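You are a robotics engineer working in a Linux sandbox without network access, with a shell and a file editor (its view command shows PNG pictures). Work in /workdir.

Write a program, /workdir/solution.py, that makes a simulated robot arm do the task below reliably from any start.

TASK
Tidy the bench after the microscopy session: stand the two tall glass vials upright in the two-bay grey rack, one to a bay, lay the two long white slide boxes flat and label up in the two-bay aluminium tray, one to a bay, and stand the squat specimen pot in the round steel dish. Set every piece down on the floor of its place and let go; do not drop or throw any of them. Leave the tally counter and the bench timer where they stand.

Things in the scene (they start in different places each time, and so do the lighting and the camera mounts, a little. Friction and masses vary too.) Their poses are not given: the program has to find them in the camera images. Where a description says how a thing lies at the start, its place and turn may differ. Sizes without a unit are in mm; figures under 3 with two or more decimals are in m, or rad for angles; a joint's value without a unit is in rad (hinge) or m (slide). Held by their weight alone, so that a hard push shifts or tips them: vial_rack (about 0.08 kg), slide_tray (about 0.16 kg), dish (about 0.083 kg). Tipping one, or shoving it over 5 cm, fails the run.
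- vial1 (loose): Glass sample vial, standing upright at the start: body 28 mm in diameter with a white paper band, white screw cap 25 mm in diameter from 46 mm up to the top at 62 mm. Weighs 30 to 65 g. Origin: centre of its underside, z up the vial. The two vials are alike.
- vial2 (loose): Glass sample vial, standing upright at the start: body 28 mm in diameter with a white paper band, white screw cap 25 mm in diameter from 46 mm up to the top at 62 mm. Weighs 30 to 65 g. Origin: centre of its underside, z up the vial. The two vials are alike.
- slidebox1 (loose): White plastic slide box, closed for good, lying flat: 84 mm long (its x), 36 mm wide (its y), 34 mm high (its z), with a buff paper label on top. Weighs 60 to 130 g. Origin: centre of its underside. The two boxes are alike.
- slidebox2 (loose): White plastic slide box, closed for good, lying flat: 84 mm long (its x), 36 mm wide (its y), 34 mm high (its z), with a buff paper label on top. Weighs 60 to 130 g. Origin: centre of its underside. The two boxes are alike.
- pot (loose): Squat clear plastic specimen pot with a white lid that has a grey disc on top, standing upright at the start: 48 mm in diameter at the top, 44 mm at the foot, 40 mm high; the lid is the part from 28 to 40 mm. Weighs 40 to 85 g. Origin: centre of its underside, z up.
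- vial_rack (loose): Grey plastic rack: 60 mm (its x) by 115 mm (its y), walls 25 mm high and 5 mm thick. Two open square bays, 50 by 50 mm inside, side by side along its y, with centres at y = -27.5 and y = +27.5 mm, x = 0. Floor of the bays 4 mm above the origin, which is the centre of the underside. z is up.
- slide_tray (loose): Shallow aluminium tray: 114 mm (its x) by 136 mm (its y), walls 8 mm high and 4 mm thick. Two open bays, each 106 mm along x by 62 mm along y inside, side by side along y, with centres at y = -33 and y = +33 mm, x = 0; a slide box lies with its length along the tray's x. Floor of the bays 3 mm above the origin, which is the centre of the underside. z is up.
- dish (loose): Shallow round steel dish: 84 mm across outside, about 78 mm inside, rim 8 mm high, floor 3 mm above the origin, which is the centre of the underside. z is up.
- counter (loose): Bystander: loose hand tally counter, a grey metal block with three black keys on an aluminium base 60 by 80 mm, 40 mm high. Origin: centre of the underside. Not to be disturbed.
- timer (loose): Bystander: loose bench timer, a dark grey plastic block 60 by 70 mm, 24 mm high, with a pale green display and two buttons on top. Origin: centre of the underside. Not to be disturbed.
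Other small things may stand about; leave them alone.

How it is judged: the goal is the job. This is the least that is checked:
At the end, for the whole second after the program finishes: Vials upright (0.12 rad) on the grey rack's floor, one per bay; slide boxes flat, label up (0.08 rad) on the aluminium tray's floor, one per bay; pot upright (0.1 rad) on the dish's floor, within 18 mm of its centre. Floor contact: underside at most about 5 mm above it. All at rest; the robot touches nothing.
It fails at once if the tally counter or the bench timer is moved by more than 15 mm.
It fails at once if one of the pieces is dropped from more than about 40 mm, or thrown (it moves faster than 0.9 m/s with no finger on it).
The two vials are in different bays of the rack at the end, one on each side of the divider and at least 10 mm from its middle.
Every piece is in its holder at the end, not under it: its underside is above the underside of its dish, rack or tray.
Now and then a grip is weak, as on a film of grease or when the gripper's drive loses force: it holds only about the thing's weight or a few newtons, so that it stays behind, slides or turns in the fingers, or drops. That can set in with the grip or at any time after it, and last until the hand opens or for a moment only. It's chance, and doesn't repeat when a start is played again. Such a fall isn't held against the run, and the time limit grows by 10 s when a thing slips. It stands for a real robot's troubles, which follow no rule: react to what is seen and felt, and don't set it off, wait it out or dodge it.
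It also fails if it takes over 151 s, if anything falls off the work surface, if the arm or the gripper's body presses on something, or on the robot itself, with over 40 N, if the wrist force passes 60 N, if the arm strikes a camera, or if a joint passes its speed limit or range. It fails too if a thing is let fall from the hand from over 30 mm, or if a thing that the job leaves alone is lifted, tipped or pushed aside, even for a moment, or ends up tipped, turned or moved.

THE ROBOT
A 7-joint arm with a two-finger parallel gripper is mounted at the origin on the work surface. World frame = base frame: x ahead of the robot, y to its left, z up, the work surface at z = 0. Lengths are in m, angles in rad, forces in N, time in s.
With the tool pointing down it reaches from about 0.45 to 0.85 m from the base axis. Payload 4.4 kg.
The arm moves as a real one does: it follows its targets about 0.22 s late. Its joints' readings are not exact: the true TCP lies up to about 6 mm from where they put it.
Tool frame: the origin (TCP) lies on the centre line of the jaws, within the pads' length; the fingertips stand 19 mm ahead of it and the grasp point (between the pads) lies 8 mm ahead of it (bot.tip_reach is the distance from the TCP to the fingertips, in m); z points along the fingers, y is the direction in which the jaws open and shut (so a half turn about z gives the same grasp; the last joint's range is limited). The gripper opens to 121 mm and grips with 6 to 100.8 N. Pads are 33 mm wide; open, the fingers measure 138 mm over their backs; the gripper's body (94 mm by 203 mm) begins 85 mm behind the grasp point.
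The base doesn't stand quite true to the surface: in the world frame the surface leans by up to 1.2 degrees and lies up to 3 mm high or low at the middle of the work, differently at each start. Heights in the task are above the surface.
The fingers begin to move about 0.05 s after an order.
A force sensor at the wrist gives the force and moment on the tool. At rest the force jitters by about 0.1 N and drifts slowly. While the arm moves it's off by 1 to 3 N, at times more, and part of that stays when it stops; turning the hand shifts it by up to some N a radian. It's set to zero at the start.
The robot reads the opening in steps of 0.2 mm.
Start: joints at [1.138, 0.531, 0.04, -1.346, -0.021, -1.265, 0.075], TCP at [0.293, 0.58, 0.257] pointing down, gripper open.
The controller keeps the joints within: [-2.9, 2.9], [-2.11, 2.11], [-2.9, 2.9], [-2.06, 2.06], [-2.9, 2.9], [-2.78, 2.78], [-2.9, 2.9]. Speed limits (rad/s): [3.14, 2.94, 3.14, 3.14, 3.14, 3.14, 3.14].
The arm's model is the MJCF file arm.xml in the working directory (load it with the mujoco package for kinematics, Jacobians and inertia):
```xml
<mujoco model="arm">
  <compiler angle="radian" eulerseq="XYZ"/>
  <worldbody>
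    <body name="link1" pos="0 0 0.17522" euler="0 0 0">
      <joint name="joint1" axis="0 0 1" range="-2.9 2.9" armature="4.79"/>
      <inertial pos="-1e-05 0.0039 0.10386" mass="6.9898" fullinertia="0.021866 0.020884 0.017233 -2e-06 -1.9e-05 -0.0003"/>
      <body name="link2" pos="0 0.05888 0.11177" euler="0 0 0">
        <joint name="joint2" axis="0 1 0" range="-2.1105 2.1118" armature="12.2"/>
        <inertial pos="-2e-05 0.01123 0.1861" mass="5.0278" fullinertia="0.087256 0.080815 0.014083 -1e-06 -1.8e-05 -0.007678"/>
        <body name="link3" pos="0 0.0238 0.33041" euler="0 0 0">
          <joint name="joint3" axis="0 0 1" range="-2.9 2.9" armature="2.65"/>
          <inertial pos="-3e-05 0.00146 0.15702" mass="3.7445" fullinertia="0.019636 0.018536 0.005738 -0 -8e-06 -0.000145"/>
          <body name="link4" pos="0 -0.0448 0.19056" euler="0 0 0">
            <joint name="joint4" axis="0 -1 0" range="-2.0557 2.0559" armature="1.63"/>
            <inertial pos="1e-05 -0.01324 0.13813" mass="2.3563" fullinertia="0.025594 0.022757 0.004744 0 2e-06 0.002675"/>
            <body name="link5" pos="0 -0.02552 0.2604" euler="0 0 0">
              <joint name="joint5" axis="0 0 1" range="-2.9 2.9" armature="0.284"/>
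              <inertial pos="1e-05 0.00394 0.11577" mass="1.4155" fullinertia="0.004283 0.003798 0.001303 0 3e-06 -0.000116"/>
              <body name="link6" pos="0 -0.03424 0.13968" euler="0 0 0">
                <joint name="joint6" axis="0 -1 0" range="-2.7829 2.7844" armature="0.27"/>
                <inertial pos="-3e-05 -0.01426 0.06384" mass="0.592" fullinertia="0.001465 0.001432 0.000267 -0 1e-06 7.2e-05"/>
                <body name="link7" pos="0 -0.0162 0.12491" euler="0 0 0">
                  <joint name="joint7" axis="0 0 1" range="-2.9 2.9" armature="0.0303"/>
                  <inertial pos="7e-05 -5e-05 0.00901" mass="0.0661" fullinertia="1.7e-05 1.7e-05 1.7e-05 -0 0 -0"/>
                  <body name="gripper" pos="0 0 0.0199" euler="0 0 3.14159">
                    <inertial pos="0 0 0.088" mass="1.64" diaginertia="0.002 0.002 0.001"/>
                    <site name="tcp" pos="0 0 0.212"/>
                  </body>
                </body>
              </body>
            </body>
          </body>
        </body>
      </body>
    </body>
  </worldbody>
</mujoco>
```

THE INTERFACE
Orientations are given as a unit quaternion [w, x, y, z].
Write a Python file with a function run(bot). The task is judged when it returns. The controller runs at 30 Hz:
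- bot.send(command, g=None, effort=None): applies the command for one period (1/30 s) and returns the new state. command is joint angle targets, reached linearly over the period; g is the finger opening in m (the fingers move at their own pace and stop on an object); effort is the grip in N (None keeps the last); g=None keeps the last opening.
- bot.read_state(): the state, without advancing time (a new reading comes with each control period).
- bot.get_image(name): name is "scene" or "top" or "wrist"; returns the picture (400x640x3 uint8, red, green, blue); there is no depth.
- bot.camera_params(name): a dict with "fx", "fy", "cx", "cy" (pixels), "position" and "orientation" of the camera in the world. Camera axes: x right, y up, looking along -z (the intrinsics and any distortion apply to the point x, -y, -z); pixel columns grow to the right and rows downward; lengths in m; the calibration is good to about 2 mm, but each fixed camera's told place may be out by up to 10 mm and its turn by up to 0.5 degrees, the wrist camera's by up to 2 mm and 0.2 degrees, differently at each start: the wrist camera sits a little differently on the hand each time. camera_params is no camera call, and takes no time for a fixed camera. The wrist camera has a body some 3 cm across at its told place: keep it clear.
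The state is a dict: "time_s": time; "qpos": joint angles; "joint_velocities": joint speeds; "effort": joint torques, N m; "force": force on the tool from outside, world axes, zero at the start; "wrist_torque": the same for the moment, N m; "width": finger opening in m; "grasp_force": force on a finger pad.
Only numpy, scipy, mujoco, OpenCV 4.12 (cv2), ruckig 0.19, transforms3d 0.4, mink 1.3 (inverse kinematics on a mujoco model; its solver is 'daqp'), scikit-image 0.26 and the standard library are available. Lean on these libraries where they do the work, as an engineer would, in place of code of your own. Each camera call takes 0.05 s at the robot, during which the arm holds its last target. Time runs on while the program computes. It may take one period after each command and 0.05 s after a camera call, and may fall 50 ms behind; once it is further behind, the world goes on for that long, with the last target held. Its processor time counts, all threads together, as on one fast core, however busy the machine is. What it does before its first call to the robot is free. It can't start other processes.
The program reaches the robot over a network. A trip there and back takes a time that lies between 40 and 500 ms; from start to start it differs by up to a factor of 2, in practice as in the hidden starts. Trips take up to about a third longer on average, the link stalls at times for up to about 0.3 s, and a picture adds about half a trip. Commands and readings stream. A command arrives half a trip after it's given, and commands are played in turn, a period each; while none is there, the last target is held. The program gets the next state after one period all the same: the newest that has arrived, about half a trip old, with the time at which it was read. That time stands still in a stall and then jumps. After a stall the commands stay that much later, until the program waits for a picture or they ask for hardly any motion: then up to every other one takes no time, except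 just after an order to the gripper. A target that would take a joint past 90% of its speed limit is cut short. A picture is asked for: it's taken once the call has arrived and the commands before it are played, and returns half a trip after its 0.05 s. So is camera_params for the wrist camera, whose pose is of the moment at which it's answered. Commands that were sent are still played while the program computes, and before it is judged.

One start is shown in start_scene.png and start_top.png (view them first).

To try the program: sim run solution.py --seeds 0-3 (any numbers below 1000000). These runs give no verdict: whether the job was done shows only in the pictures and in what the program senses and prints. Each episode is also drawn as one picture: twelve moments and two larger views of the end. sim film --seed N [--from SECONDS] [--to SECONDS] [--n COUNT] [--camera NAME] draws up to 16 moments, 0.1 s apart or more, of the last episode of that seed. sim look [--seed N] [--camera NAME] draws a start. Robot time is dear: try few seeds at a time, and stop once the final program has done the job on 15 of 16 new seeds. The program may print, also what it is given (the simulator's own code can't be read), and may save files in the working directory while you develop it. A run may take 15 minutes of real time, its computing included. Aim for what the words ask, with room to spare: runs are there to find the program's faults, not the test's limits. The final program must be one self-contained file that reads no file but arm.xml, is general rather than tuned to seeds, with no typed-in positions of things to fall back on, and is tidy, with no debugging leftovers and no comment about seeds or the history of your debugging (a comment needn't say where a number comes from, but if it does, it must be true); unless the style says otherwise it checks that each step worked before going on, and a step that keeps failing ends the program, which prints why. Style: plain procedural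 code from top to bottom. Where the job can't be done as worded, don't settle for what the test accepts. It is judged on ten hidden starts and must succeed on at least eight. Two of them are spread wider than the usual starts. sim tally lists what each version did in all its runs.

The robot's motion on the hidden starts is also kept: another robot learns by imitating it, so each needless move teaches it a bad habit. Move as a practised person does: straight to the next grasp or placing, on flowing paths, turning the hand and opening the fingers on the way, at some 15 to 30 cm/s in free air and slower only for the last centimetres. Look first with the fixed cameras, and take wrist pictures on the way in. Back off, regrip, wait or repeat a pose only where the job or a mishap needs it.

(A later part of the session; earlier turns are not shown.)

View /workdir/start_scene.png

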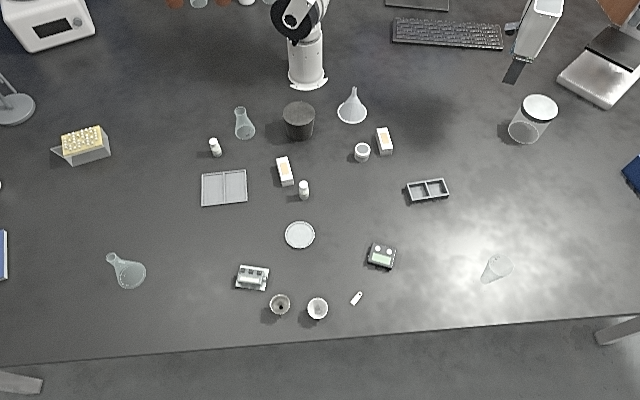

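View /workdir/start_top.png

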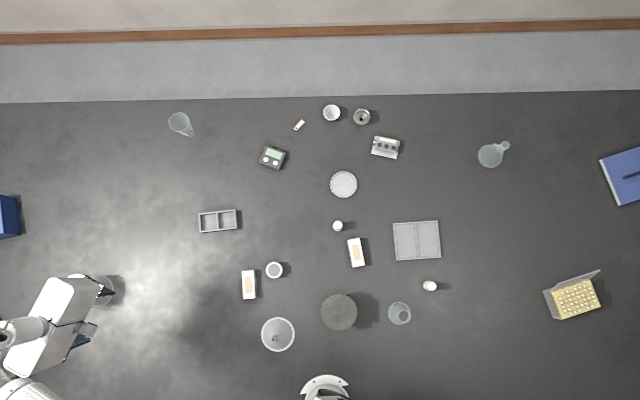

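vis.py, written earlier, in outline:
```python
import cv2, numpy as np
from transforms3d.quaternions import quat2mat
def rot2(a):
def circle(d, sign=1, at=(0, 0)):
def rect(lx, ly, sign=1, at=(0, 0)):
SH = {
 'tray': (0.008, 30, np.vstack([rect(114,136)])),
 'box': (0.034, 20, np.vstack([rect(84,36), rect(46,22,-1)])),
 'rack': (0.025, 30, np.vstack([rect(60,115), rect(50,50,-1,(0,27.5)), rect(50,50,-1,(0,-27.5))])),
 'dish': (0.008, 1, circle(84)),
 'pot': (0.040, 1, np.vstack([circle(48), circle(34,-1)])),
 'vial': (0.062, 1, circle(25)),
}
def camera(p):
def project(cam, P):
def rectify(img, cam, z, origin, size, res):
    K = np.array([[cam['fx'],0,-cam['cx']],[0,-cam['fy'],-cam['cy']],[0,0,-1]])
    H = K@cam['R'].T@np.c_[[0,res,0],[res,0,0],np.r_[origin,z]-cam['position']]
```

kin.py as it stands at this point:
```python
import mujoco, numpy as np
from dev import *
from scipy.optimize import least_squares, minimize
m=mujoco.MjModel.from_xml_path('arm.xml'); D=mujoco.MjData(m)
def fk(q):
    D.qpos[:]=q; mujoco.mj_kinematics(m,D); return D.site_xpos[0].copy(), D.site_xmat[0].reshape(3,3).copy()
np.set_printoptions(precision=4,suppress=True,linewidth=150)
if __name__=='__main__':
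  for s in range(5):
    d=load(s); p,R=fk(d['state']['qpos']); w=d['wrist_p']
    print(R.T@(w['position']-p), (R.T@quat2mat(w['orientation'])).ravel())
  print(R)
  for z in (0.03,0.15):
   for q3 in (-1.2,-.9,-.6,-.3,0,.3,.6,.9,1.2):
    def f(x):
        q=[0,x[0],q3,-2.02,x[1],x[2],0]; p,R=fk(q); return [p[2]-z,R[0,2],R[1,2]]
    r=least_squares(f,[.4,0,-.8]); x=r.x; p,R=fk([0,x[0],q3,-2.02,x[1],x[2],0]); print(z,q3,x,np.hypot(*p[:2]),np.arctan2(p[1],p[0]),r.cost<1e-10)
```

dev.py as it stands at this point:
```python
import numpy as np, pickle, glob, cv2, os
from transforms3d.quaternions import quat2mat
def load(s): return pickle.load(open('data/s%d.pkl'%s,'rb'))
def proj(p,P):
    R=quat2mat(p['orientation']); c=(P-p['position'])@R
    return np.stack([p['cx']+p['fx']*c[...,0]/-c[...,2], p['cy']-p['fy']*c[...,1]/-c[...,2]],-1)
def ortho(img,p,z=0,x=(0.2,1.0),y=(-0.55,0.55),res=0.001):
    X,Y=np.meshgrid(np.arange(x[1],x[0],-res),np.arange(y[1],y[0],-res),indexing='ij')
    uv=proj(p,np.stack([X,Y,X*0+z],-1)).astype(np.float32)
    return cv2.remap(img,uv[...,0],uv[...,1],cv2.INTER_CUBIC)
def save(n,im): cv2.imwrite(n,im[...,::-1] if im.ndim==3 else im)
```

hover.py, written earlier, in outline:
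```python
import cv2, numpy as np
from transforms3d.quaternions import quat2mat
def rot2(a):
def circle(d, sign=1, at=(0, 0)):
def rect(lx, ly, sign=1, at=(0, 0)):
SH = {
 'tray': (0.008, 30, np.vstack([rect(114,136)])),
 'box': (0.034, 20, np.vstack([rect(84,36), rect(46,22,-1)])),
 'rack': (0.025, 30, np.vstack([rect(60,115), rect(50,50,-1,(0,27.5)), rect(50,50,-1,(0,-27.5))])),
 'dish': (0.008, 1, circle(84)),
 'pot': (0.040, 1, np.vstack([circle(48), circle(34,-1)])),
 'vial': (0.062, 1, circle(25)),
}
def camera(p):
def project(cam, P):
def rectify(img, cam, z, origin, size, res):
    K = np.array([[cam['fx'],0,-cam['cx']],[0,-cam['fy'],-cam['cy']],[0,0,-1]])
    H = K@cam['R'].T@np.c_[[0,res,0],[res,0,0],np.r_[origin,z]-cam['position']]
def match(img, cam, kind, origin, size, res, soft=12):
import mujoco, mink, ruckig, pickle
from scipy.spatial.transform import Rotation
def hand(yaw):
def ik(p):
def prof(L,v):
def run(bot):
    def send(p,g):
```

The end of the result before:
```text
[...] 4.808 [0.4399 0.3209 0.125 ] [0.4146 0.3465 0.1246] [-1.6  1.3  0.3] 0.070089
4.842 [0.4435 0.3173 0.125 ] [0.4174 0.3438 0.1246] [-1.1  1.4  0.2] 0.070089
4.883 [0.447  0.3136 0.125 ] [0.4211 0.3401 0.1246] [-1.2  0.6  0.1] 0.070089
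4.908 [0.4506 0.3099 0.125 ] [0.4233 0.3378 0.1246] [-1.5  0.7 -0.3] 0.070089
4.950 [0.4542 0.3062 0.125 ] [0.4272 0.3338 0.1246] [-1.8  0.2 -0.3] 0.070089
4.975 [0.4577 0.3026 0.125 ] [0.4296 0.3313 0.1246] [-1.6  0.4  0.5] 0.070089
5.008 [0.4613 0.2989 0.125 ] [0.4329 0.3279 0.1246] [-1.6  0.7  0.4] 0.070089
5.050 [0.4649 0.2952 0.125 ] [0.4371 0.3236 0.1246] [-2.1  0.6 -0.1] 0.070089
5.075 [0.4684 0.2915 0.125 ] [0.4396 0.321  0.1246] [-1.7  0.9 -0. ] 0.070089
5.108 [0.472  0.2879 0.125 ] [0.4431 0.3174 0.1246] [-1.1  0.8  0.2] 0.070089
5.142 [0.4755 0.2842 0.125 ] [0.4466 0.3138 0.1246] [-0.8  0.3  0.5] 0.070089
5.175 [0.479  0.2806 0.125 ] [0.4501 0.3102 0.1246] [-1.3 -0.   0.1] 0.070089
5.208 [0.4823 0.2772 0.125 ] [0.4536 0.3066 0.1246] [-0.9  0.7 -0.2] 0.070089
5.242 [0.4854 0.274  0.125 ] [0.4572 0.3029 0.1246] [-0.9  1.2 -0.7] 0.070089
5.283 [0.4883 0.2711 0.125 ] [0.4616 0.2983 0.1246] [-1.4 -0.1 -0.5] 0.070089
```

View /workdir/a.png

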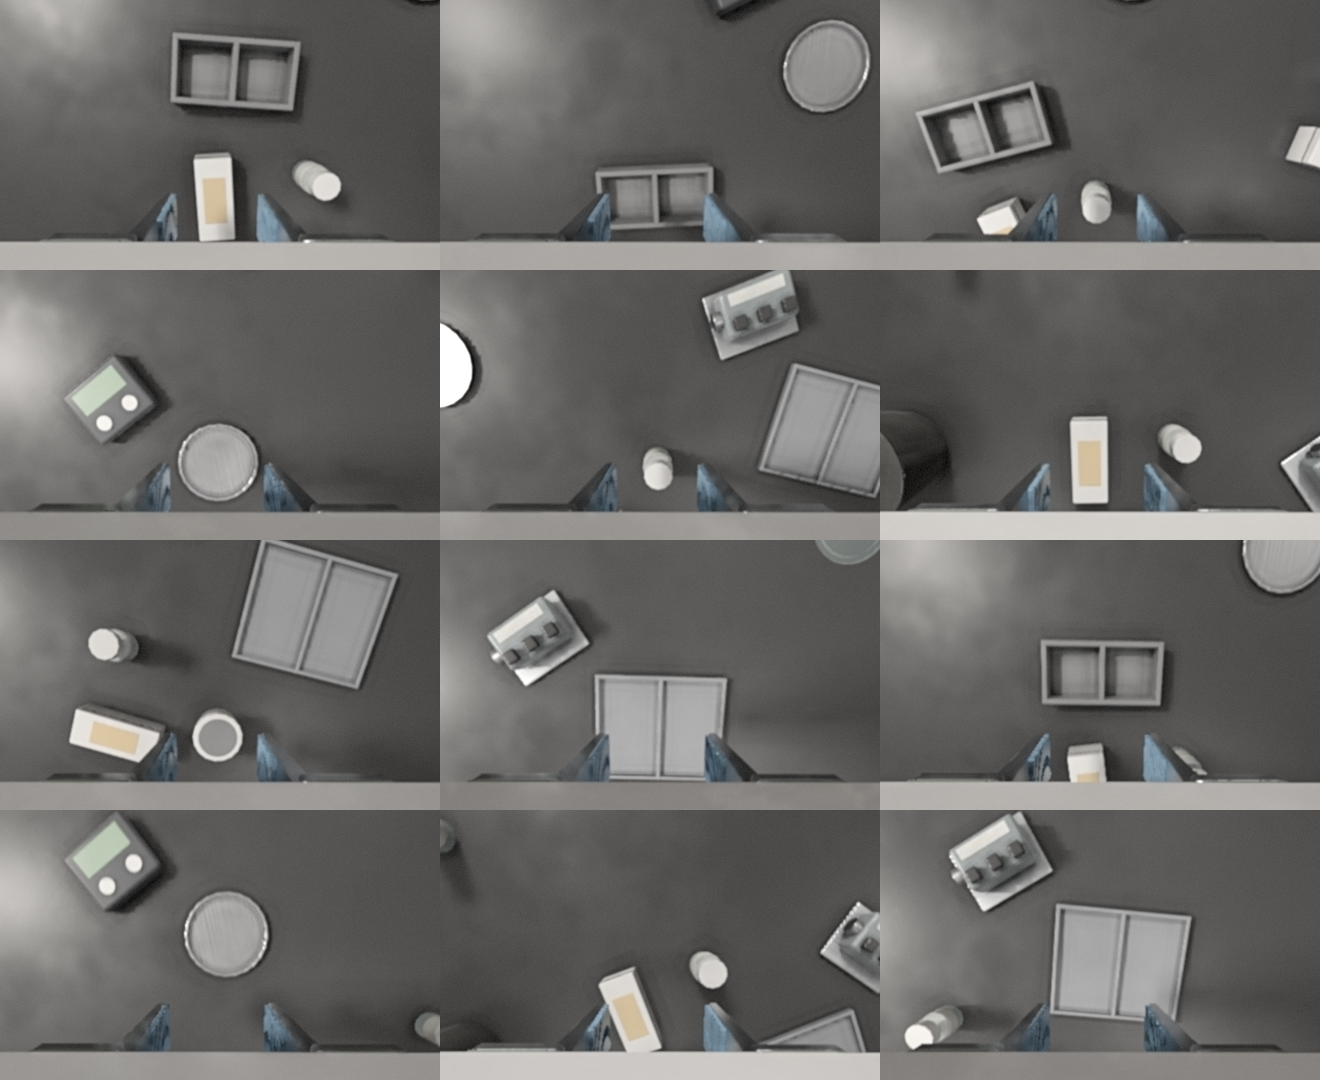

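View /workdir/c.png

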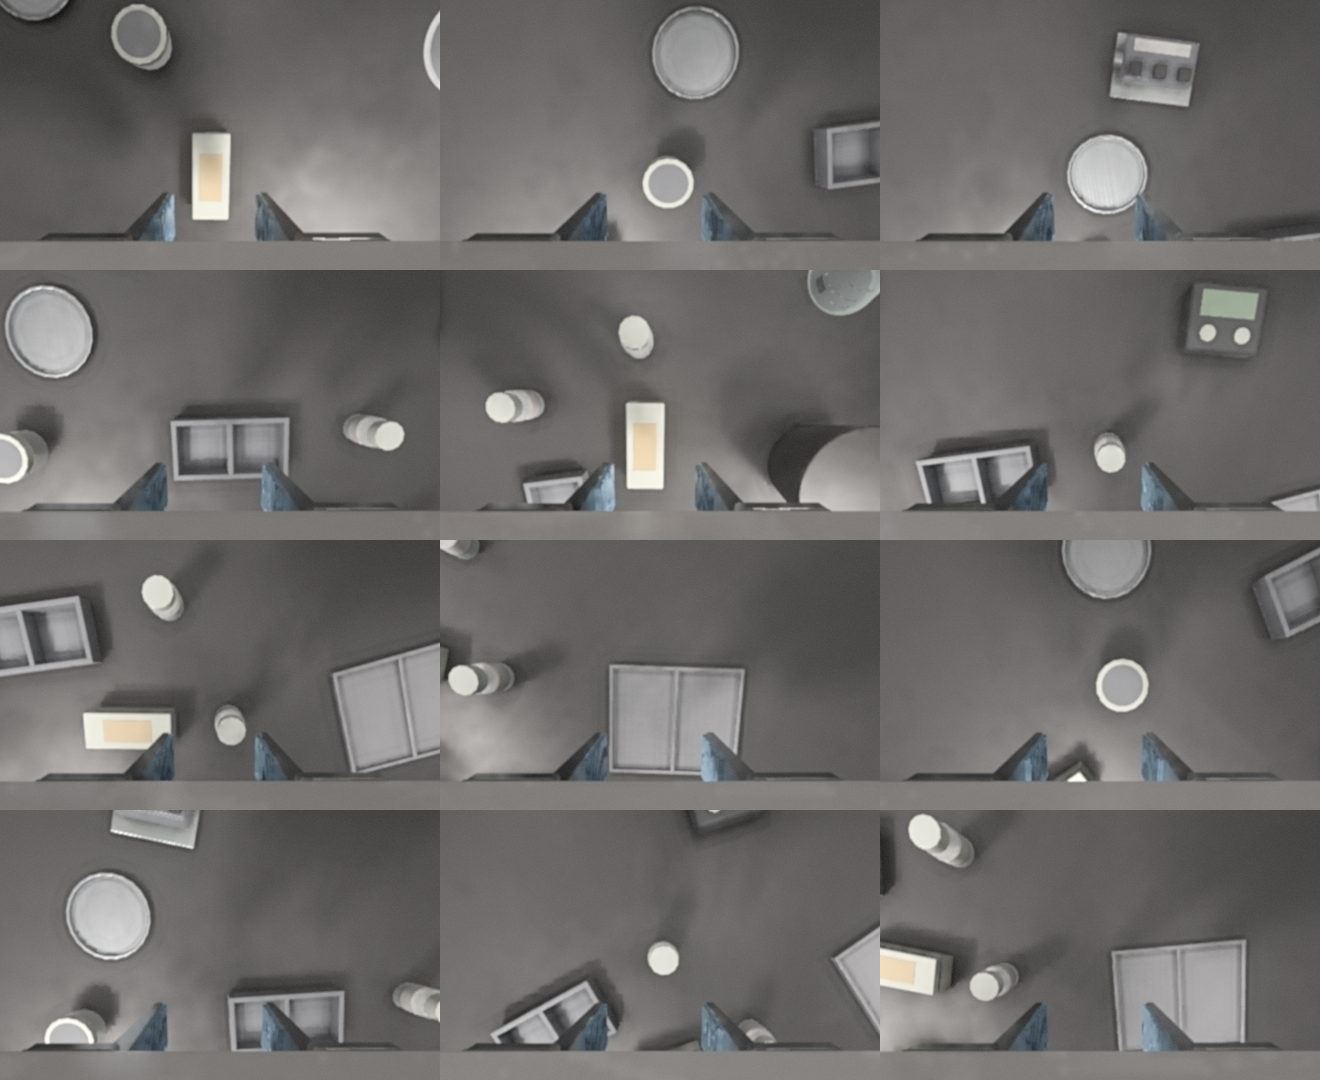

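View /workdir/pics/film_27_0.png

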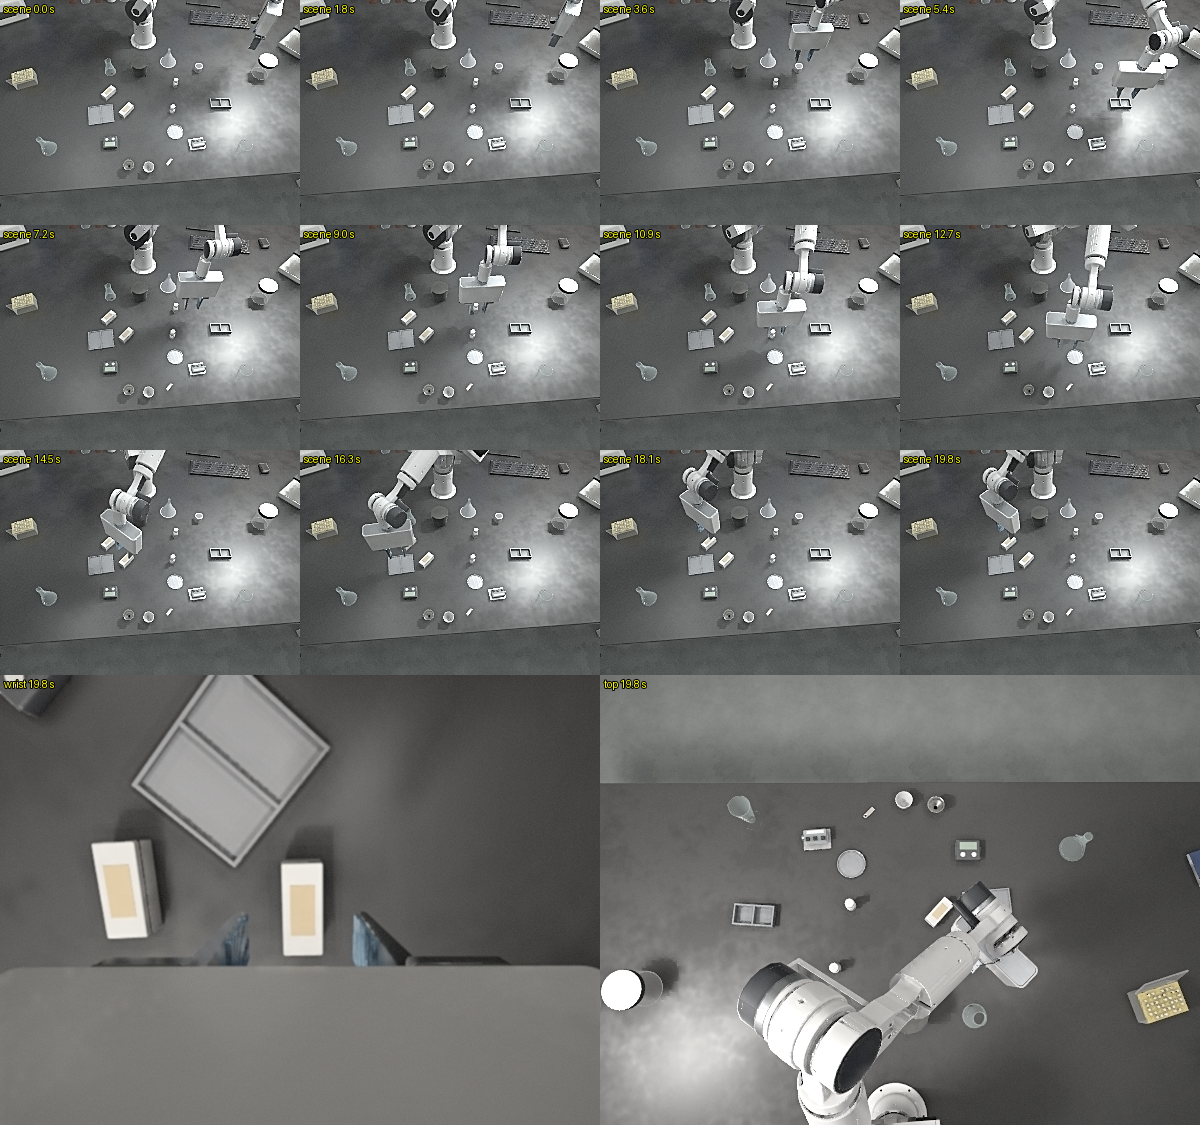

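```bash
cd /workdir; cat > t3.py <<'E'
from vis import *; from kin import fk; import pickle, glob, time
from dev import save
from scipy.interpolate import CubicHermiteSpline
np.set_printoptions(precision=1,suppress=True,linewidth=170)
SH['tray']=(0.008,30,np.vstack([rect(114,136)]))
def wcam(d,q):
    p,R=fk(d['ws']['qpos']); c=camera(d['wp']); t=R.T@(c['position']-p); Rm=R.T@c['R']
    p,R=fk(q); return dict(c,position=p+R@t,R=R@Rm), p,R
def mask(cam,p,R,w):
    m=np.ones((400,640),np.uint8); m[253:]=0; m[:4]=0; m[:,:4]=0; m[:,-4:]=0
    for s in(-1,1):
        P=np.array([[x,s*(w/2+y),z] for x in(-.02,.02) for y,z in((-.003,.022),(.011,.022),(-.003,-.06),(.028,-.06))])
        cv2.fillConvexPoly(m,cv2.convexHull(project(cam,p+P@R.T).astype(np.int32)),0)
    return m
def refine(img,m,cam,kind,x):
    z,n,pts=SH[kind]; x=x.copy()
    def px(x,off=0): return project(cam,np.c_[(pts[:,:2]+off*pts[:,2:])@rot2(x[3]).T+x[:2],np.full(len(pts),x[2]+z)])
    for reach in (5,3,2,2):
        uv=px(x); t=px(x,1e-4)-uv; nrm=t/np.linalg.norm(t,axis=1)[:,None]
        s=np.arange(-reach-1,reach+1.01,.5); S=(uv[:,None]+s[None,:,None]*nrm[:,None]).astype(np.float32)
        pr=cv2.remap(img,S[...,0],S[...,1],cv2.INTER_LINEAR); g=pr[:,2:]-pr[:,:-2]
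        vis=cv2.remap(m,S[...,0],S[...,1],cv2.INTER_NEAREST).all(1)
        k=g[:,1:-1].argmax(1)+1; i=np.arange(len(k)); a,b,c=g[i,k-1],g[i,k],g[i,k+1]
        ok=vis&(b>3)&(b>=a)&(b>=c)
        e=s[k+1]+.25*(a-c)/np.minimum(a-2*b+c,-1e-6)
        J=np.stack([((px(x+1e-5*dv)-uv)*nrm).sum(1)/1e-5 for dv in np.eye(4)],1)
        dx=np.zeros(4)
        for _ in range(4):
            r=e-J@dx; w=ok*np.minimum(b/15,1)/(1+(r/(reach*.2))**2)
            dx=np.linalg.solve(J.T@(w[:,None]*J)+np.diag([1e3,1e3,1e3,10]),J.T@(w*e))
        x+=dx
    r=e-J@dx
    return x,vis.mean(),(ok&(abs(r)<.8)).sum()/max(vis.sum(),1),r,ok
for f in sorted(glob.glob('data/h_*')):
    d=pickle.load(open(f,'rb')); print(f)
    for j,(kind,xy,yaw) in enumerate(d['things']):
      print(kind,xy*1e3)
      for k,tag,im,a,b,n in d['pics']:
        if tag!='still' and k!=j: continue
        sp=CubicHermiteSpline([a['time_s'],b['time_s']],[a['qpos'],b['qpos']],[a['joint_velocities'],b['joint_velocities']])
        out=[]
        for back in ([0] if tag=='still' else [0,0.04,0.08]):
          cam,p,R=wcam(d,sp(b['time_s']-back)); m=mask(cam,p,R,b['width'])
          uv=project(cam,np.r_[xy,0.02])
          if not(40<uv[0]<600 and 30<uv[1]<240): continue
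          O=xy-.096; sc,ya=match(im,cam,kind,O,(96,96),.002); sc=sc[33:63,33:63]; ij=np.array(np.unravel_index(sc.argmax(),sc.shape))+33
          x,v,q,r,ok=refine(im[...,2].astype(np.float32),m,cam,kind,np.r_[O+.002*ij,0,ya[tuple(ij)]])
          out.append('%s %.0f/%.0f'%(x*[1e3,1e3,1e3,57.3],v*100,q*100))
        if out: print('    ',k,tag,'*' if k==j else ' ',uv.astype(int),'%.3f'%(b['time_s']-a['time_s']),*out)
E
python t3.py
```

```text
data/h_365461.pkl
box [379. 233.]
     0 end * [325 203] 0.117 [369.9 227.    1.4  20.9] 88/100 [369.3 229.2   3.7  21.2] 88/100 [368.5 232.5   6.8  21.6] 88/100
     0 still * [316 206] 0.125 [368.9 231.3   5.8  21.3] 86/100
rack [499. 254.]
     0 still   [334  81] 0.125 [488.1 251.5   6.5  14.2] 100/97
     1 fast * [317 171] 0.275 [527.5 255.2   5.5  12.5] 100/95 [523.5 255.1   5.8  12.7] 100/95 [517.6 254.8   6.1  13. ] 100/95
     1 end * [316 198] 0.108 [491.9 252.6   5.3  14.4] 74/97 [490.1 252.5   5.7  14.6] 74/97 [487.7 252.4   6.   14.7] 74/97
     1 still * [315 205] 0.142 [488.3 252.4   5.5  14.6] 70/99
     2 still   [205 137] 0.142 [488.9 251.4   8.1  14.3] 100/95
vial [430. 146.]
     0 still   [413 185] 0.125 [418.2 144.7   3.  -20.4] 100/100
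     2 end * [324 211] 0.125 [415.2 141.2   0.   -6.2] 100/85 [416.3 143.   -0.   -4.9] 100/85 [418.  145.4   0.2  -6. ] 100/85
     2 still * [315 206] 0.142 [418.9 145.7   3.    1. ] 100/82
dish [658. 119.]
     1 still   [491  73] 0.142 [647.8 116.    3.4  -6.4] 100/95
     3 fast * [324 134] 0.133 [668.8 114.2   6.3 -10.3] 100/100 [658.7 115.6   6.6 -14.3] 100/100 [648.1 117.    6.7 -11.5] 100/100
     3 end * [315 197] 0.117 [653.  116.8   5.   -1.4] 94/99 [651.2 117.    5.2   1.2] 94/100 [648.5 117.2   5.1   1.1] 94/98
     3 still * [315 205] 0.242 [648.8 117.1   5.3  -1.1] 83/99
     4 still   [ 78 105] 0.125 [649.9 112.7   9.7 -13.8] 100/100
vial [ 559. -109.]
     2 still   [587  71] 0.142 [ 547.7 -106.3    3.8  -22.7] 54/90
     4 end * [325 210] 0.125 [ 548.2 -115.7    0.4    2.6] 100/90 [ 549.4 -113.3    0.9    2.6] 100/90 [ 550.4 -110.1   -0.2    6.5] 100/87
     4 still * [316 206] 0.125 [ 550.6 -110.5    0.9   -6.4] 100/90
     5 still   [399 185] 0.125 [ 552.  -111.1    4.3  -23.9] 100/95
     6 still   [216 118] 0.117 [ 551.6 -110.9    0.1   -5.4] 100/100
box [ 472. -103.]
     2 still   [565 165] 0.142 [ 460.2 -104.9   -2.9   72.5] 100/88
     5 fast * [296 217] 0.125 [ 457.2 -107.4    0.4   78.5] 68/99 [ 461.4 -102.    -0.7   75.8] 70/77 [ 464.1 -104.9    0.4   72.9] 68/99
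     5 end * [313 205] 0.125 [ 463.4 -105.2    0.    73.9] 90/100 [ 463.9 -105.2    0.1   73.4] 90/100 [ 464.6 -105.2    0.    72.8] 90/100
     5 still * [315 205] 0.125 [ 464.7 -105.2    0.1   72.8] 90/100
     6 still   [216 205] 0.117 [ 463.5 -104.2    0.2   73.1] 62/100
pot [ 472. -205.]
     6 end * [319 205] 0.125 [ 466.6 -207.6    3.3   48.4] 100/64 [ 466.8 -206.7    3.6   44.3] 100/63 [ 467.  -205.5    3.7   44.7] 100/65
     6 still * [315 206] 0.117 [ 466.9 -205.9    3.7   31.9] 100/65
tray [ 589. -298.]
     4 still   [503 177] 0.125 [ 581.2 -297.     1.1  166.2] 100/81
     6 still   [414  85] 0.117 [ 581.  -299.8    1.   166. ] 100/100
     7 fast * [337 168] 0.317 [ 587.7 -305.5    0.4  165.5] 82/100 [ 584.  -302.2    0.3  165.9] 82/100 [ 579.6 -298.     0.5  166.4] 82/100
     7 end * [318 201] 0.192 [ 584.1 -301.3    1.1  166.1] 50/100 [ 583.2 -300.5    1.3  166.2] 50/100 [ 581.9 -299.5    1.3  166.3] 50/100
     7 still * [315 206] 0.108 [ 582.1 -299.6    1.2  166.4] 48/100
data/h_378379.pkl
pot [295. 329.]
     0 end * [326 202] 0.133 [286.4 321.1   7.3   1.2] 88/50 [286.4 323.7  10.8   3.2] 88/50 [286.4 327.4  15.3  -2.1] 88/50
     0 still * [316 205] 0.167 [285.7 325.6  10.8  -5.7] 100/59
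rack [553. 404.]
     1 fast * [294 150] 0.167 [566.  408.7  13.2 175.6] 100/96 [557.  406.6  13.4 175.8] 100/96 [547.1 404.2  13.6 176. ] 100/96
     1 end * [313 200] 0.158 [547.3 404.3  12.8 176.3] 74/98 [546.1 404.   12.9 176.3] 74/98 [544.3 403.5  13.  176.3] 74/98
     1 still * [315 205] 0.150 [544.3 403.5  13.  176.4] 70/97
     2 still   [58 47] 0.158 [544.6 400.5  15.7 175.6] 75/96
     3 still   [ 52 230] 0.158 [547.  397.5  19.1  -3.5] 39/86
vial [403. 167.]
     0 still   [486  95] 0.167 [394.4 164.4   2.4 -19.9] 100/100
     2 end * [324 210] 0.150 [392.9 162.4   8.5  -6. ] 100/92 [394.  164.2   8.8  -6.9] 100/95 [395.5 166.8   8.9  -6.5] 100/95
     2 still * [315 206] 0.158 [395.5 167.    8.9   4.4] 100/90
vial [580. 128.]
     1 still   [590 150] 0.150 [580.1 175.   24.4  -9.6] 100/62
     3 fast * [331 138] 0.142 [592.3 125.2  33.   -3.3] 100/64 [582.7 127.6  33.   -5. ] 100/64 [572.4 130.   33.2  -4.7] 100/67
     3 end * [316 201] 0.217 [575.8 126.3  11.8  -8. ] 100/90 [574.9 126.6  12.   -7.9] 100/92 [573.4 126.9  12.   -7.7] 100/92
     3 still * [315 205] 0.158 [573.6 126.9  12.7  -2. ] 100/95
dish [703. 128.]
     3 still   [316  78] 0.158 [697.  129.2   9.7   6.8] 100/100
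     4 end * [314 196] 0.158 [703.  129.2   9.7 -48.5] 83/100 [700.7 129.2   9.7 -49.2] 82/100 [697.5 129.4   9.8 -48.4] 83/100
     4 still * [316 205] 0.150 [697.3 129.3   9.7 -45. ] 74/100
box [ 556. -124.]
     3 still   [557 228] 0.158 [ 551.  -129.2   -1.7  138. ] 71/99
     5 fast * [384 201] 0.150 [ 539.5 -139.3    1.6  134.8] 52/100 [ 546.2 -131.7    1.8  136.3] 52/100 [ 553.2 -123.7    1.5  137.9] 52/100
     5 end * [323 204] 0.150 [ 551.5 -127.5    6.3  136.9] 90/100 [ 552.5 -126.     6.3  137.2] 90/100 [ 553.8 -124.     6.3  137.6] 90/100
     5 still * [315 205] 0.150 [ 553.5 -124.3    5.9  137.5] 90/100
     6 still   [178 200] 0.142 [ 553.4 -125.3    4.7  137.6] 100/100
     7 still   [161 189] 0.158 [ 553.8 -125.3    7.   137.4] 100/100
tray [ 565. -265.]
     5 still   [413  97] 0.150 [ 562.9 -264.6    4.2    5.2] 97/100
     6 end * [322 205] 0.167 [ 563.8 -271.1    6.3    6.8] 51/100 [ 563.6 -269.4    6.2    6.2] 51/100 [ 563.4 -266.9    6.3    5.3] 51/100
     6 still * [316 206] 0.142 [ 563.5 -266.9    6.3    5.2] 50/100
     7 still   [248  78] 0.158 [ 562.4 -266.2    7.     5. ] 86/100
box [ 433. -223.]
     5 still   [467 221] 0.150 [ 426.5 -224.6   -4.3  135.9] 76/97
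     7 fast * [322 252] 0.225 [ 415.8 -213.5    1.1  130.4] 37/100
     7 end * [318 211] 0.142 [ 428.1 -222.7    3.9  134.9] 88/100 [ 429.4 -223.2    3.9  135.4] 88/100 [ 431.1 -223.9    3.9  136. ] 88/100
     7 still * [315 205] 0.158 [ 430.4 -223.5    4.   135.8] 90/100
data/h_378515.pkl
box [403. 359.]
     0 end * [314 196] 0.125 [412.5 346.1   1.9 105.6] 100/100 [411.9 347.7   4.2 106.4] 100/100 [411.3 349.9   7.2 107.6] 100/100
     0 still * [315 205] 0.142 [411.8 348.6   6.4 107.1] 100/98
pot [499. 260.]
     0 still   [251  77] 0.142 [509.6 247.7  -0.3  17.5] 100/59
     1 fast * [331 172] 0.125 [517.  244.9   5.4 -14.6] 100/59 [511.5 247.2   5.3 -14.7] 100/59 [505.6 249.7   5.4 -14.8] 100/59
     1 end * [317 203] 0.125 [509.  247.3   5.2 -11.8] 99/57 [508.3 247.8   5.3 -17.2] 99/57 [507.3 248.6   5.3 -12.9] 99/58
     1 still * [315 206] 0.125 [507.4 248.5   5.2 -14.5] 100/59
     3 still   [107 210] 0.117 [508.5 247.    6.3  -1.9] 100/59
dish [619. 233.]
     1 still   [344  82] 0.125 [628.3 221.6   2.4  -1.2] 100/100
     2 end * [317 195] 0.117 [633.1 220.5   4.  -37.7] 92/100 [630.6 221.2   4.  -37. ] 91/100 [627.1 222.2   4.1 -37.4] 92/100
     2 still * [316 205] 0.117 [628.5 221.8   4.2 -36.1] 87/100
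     3 still   [131  90] 0.117 [629.1 220.4   4.8  -1.4] 100/99
rack [526.  47.]
     1 still   [526 179] 0.125 [535.5  34.8   2.5   7.8] 100/97
     3 fast * [372 239] 0.125 [528.9  18.    5.9   8.3] 43/96 [533.   27.    5.8   8.1] 43/96 [537.4  36.5   5.7   7.8] 43/96
     3 end * [322 210] 0.133 [535.   30.9   5.1   7.9] 85/97 [535.8  32.4   5.1   7.8] 85/97 [536.9  34.5   5.1   7.8] 85/97
     3 still * [315 206] 0.117 [536.7  34.1   5.2   7.8] 84/96
     5 still   [190 239] 0.125 [537.9  32.8   6.5   7.8] 48/98
     6 still   [118 131] 0.142 [537.4  32.1   6.6   7.6] 100/90
box [442. -46.]
     4 end * [318 203] 0.133 [450.8 -60.9   5.4  87.9] 100/100 [451.6 -60.2   5.5  88.6] 100/100 [452.7 -59.2   5.4  89.5] 100/100
     4 still * [315 205] 0.117 [452.5 -59.3   5.3  89.4] 100/100
     6 still   [219 214] 0.142 [450.4 -59.2   3.8  89.4] 65/98
vial [562. -85.]
     3 still   [449 184] 0.117 [569.6 -98.1   2.9 -13.8] 100/97
     4 still   [195 167] 0.117 [573.6 -98.2   2.3  20.1] 100/100
     5 fast * [313 177] 0.133 [584.2 -96.5  27.2 -11.5] 100/85 [579.3 -97.3  26.1 -11.6] 100/82 [574.3 -98.   27.5 -11. ] 100/77
     5 end * [315 202] 0.133 [571.8 -98.2   1.8  -0.8] 100/95 [571.  -98.2   1.7  -2.3] 100/95 [569.9 -98.    1.8  -1.2] 100/95
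     5 still * [315 205] 0.125 [569.5 -98.    0.9   0.8] 100/95
     6 still   [252  92] 0.142 [570.9 -98.3   3.4  16.7] 100/95
vial [ 451. -145.]
     4 still   [306 105] 0.117 [ 459.9 -158.8    0.1   10. ] 100/82
     6 end * [321 216] 0.125 [ 452.6 -160.3    2.5    8.7] 82/88 [ 454.9 -159.     2.7    8.3] 85/88 [ 458.1 -157.4    2.8   10.4] 82/88
     6 still * [315 206] 0.142 [ 457.1 -158.2    3.6    1.3] 100/92
     7 still   [138 159] 0.108 [ 457.8 -158.     4.3    1.3] 100/100
tray [ 460. -328.]
     6 still   [495 197] 0.142 [ 468.7 -342.7    6.6   16.1] 94/100
     7 fast * [391 216] 0.100 [ 471.5 -357.     7.1   17.4] 70/99 [ 469.6 -346.7    7.2   16.4] 70/99 [ 467.6 -336.     7.2   15.4] 70/99
     7 end * [323 207] 0.133 [ 469.6 -348.8    7.    16.6] 62/100 [ 469.5 -346.9    7.1   16.4] 62/100 [ 469.2 -344.4    7.2   16.1] 62/100
     7 still * [315 206] 0.108 [ 469.3 -345.     6.8   16.1] 52/100
```

```bash
cd /workdir; cat > t4.py <<'E'
exec(open('t3.py').read().split("for f in sorted")[0])
from dev import ortho, load
import hover
tiles=[]
for f in sorted(glob.glob('data/h_*')):
    d=pickle.load(open(f,'rb'))
    for k,tag,im,a,b,n in d['pics']:
        kind,xy,yaw=d['things'][k]
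        if tag!='still' or kind not in('pot','box'): continue
        cam,p,R=wcam(d,b['qpos']); m=mask(cam,p,R,b['width']); out=[]
        for v in ([rect(84,36)]+[np.vstack([rect(84,36),rect(a,c,-1)]) for a,c in((46,22),(46.2,21.6))] if kind=='box' else [circle(48)]+[np.vstack([circle(48),circle(c,-1)]) for c in(35,36,37,38)]):
            keep=SH[kind]
            O=xy-.096; sc,ya=match(im,cam,kind,O,(96,96),.002); sc=sc[33:63,33:63]; ij=np.array(np.unravel_index(sc.argmax(),sc.shape))+33
            SH[kind]=keep[:2]+(v,)
            x,vv,q,r,ok=refine(im[...,2].astype(np.float32),m,cam,kind,np.r_[O+.002*ij,0,ya[tuple(ij)]]); SH[kind]=keep
            out.append('z%.1f rms%.2f'%(x[2]*1e3,np.sqrt(np.mean(np.minimum(r[ok]**2,2)))))
        print(kind,out)
np.set_printoptions(precision=2)
for r,z in((.42,.02),(.45,.02),(.5,.02),(.6,.1),(.75,.02),(.8,.12),(.85,.12)):
  for sw in(0,-.5,-1.,-1.3):
    hover.cfg.update(np.array([0,.6,0,-1.5,0,-1,0]))
    for _ in range(30): q=hover.ik(np.array([r,0,z,0,sw]))
    print(r,z,sw,q,np.round(np.linalg.norm(fk(q)[0]-[r,0,z]),4))
E
python t4.py
```

```text
box ['z6.6 rms0.27', 'z5.8 rms0.19', 'z6.3 rms0.22']
box ['z-0.1 rms0.23', 'z0.1 rms0.14', 'z0.3 rms0.22']
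pot ['z1.2 rms0.38', 'z3.1 rms0.73', 'z2.1 rms0.54', 'z0.7 rms0.41', 'z-1.8 rms0.46']
pot ['z10.2 rms0.25', 'z11.4 rms0.78', 'z12.1 rms0.48', 'z11.2 rms0.24', 'z8.4 rms0.31']
box ['z6.9 rms0.17', 'z5.9 rms0.21', 'z6.2 rms0.24']
box ['z4.3 rms0.11', 'z4.0 rms0.18', 'z4.3 rms0.19']
box ['z6.1 rms0.22', 'z6.4 rms0.26', 'z6.4 rms0.28']
pot ['z4.4 rms0.19', 'z5.5 rms0.84', 'z6.2 rms0.56', 'z6.0 rms0.27', 'z3.4 rms0.20']
box ['z5.1 rms0.18', 'z5.3 rms0.29', 'z5.2 rms0.36']
0.42 0.02 0 [ 0.2   0.59 -0.18 -2.06  0.22 -0.58 -0.14] 0.0166
0.42 0.02 -0.5 [ 0.44  0.68 -0.51 -2.06  0.61 -0.57 -0.5 ] 0.0013
0.42 0.02 -1.0 [ 0.67  0.97 -1.   -1.98  1.11 -0.89 -0.96] 0.0
0.42 0.02 -1.3 [ 0.73  1.24 -1.3  -1.95  1.35 -1.21 -1.14] 0.0
0.45 0.02 0 [ 0.14  0.58 -0.09 -2.06  0.11 -0.54 -0.03] 0.008
0.45 0.02 -0.5 [ 0.43  0.7  -0.5  -1.99  0.58 -0.6  -0.47] 0.0
0.45 0.02 -1.0 [ 0.65  1.   -1.   -1.9   1.09 -0.92 -0.91] 0.0
0.45 0.02 -1.3 [ 0.71  1.26 -1.3  -1.88  1.34 -1.23 -1.09] 0.0
0.5 0.02 0 [ 0.08  0.59 -0.   -2.   -0.   -0.54  0.08] 0.0
0.5 0.02 -0.5 [ 0.4   0.75 -0.5  -1.87  0.56 -0.67 -0.43] 0.0
0.5 0.02 -1.0 [ 0.62  1.04 -1.   -1.77  1.07 -0.98 -0.84] 0.0
0.5 0.02 -1.3 [ 0.67  1.29 -1.3  -1.75  1.33 -1.26 -1.  ] 0.0
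0.6 0.1 0 [ 0.06  0.6  -0.   -1.68 -0.   -0.86  0.06] 0.0
0.6 0.1 -0.5 [ 0.36  0.75 -0.5  -1.56  0.41 -0.94 -0.27] 0.0
0.6 0.1 -1.0 [ 0.54  1.01 -1.   -1.46  0.89 -1.16 -0.6 ] 0.0
0.6 0.1 -1.3 [ 0.58  1.21 -1.3  -1.44  1.16 -1.37 -0.76] 0.0
0.75 0.02 0 [ 0.05  0.93 -0.   -1.23 -0.   -0.98  0.05] 0.0
0.75 0.02 -0.5 [ 0.26  1.07 -0.5  -1.11  0.5  -1.08 -0.25] 0.0
0.75 0.02 -1.0 [ 0.38  1.28 -1.   -1.02  1.   -1.28 -0.47] 0.0
0.75 0.02 -1.3 [ 0.4   1.42 -1.3  -1.    1.29 -1.43 -0.56] 0.0
0.8 0.12 0 [ 0.05  0.93  0.   -0.95 -0.   -1.26  0.05] 0.0
0.8 0.12 -0.5 [ 0.21  1.06 -0.5  -0.83  0.45 -1.33 -0.16] 0.0
0.8 0.12 -1.0 [ 0.29  1.23 -1.   -0.75  0.92 -1.47 -0.33] 0.0
0.8 0.12 -1.3 [ 0.29  1.33 -1.3  -0.72  1.21 -1.57 -0.4 ] 0.0
0.85 0.12 0 [ 0.04  1.06 -0.   -0.67 -0.   -1.41  0.04] 0.0
0.85 0.12 -0.5 [ 0.15  1.18 -0.5  -0.56  0.46 -1.47 -0.11] 0.0
0.85 0.12 -1.0 [ 0.19  1.3  -1.   -0.49  0.95 -1.56 -0.22] 0.0
0.85 0.12 -1.3 [ 0.18  1.38 -1.3  -0.47  1.24 -1.63 -0.27] 0.0
```

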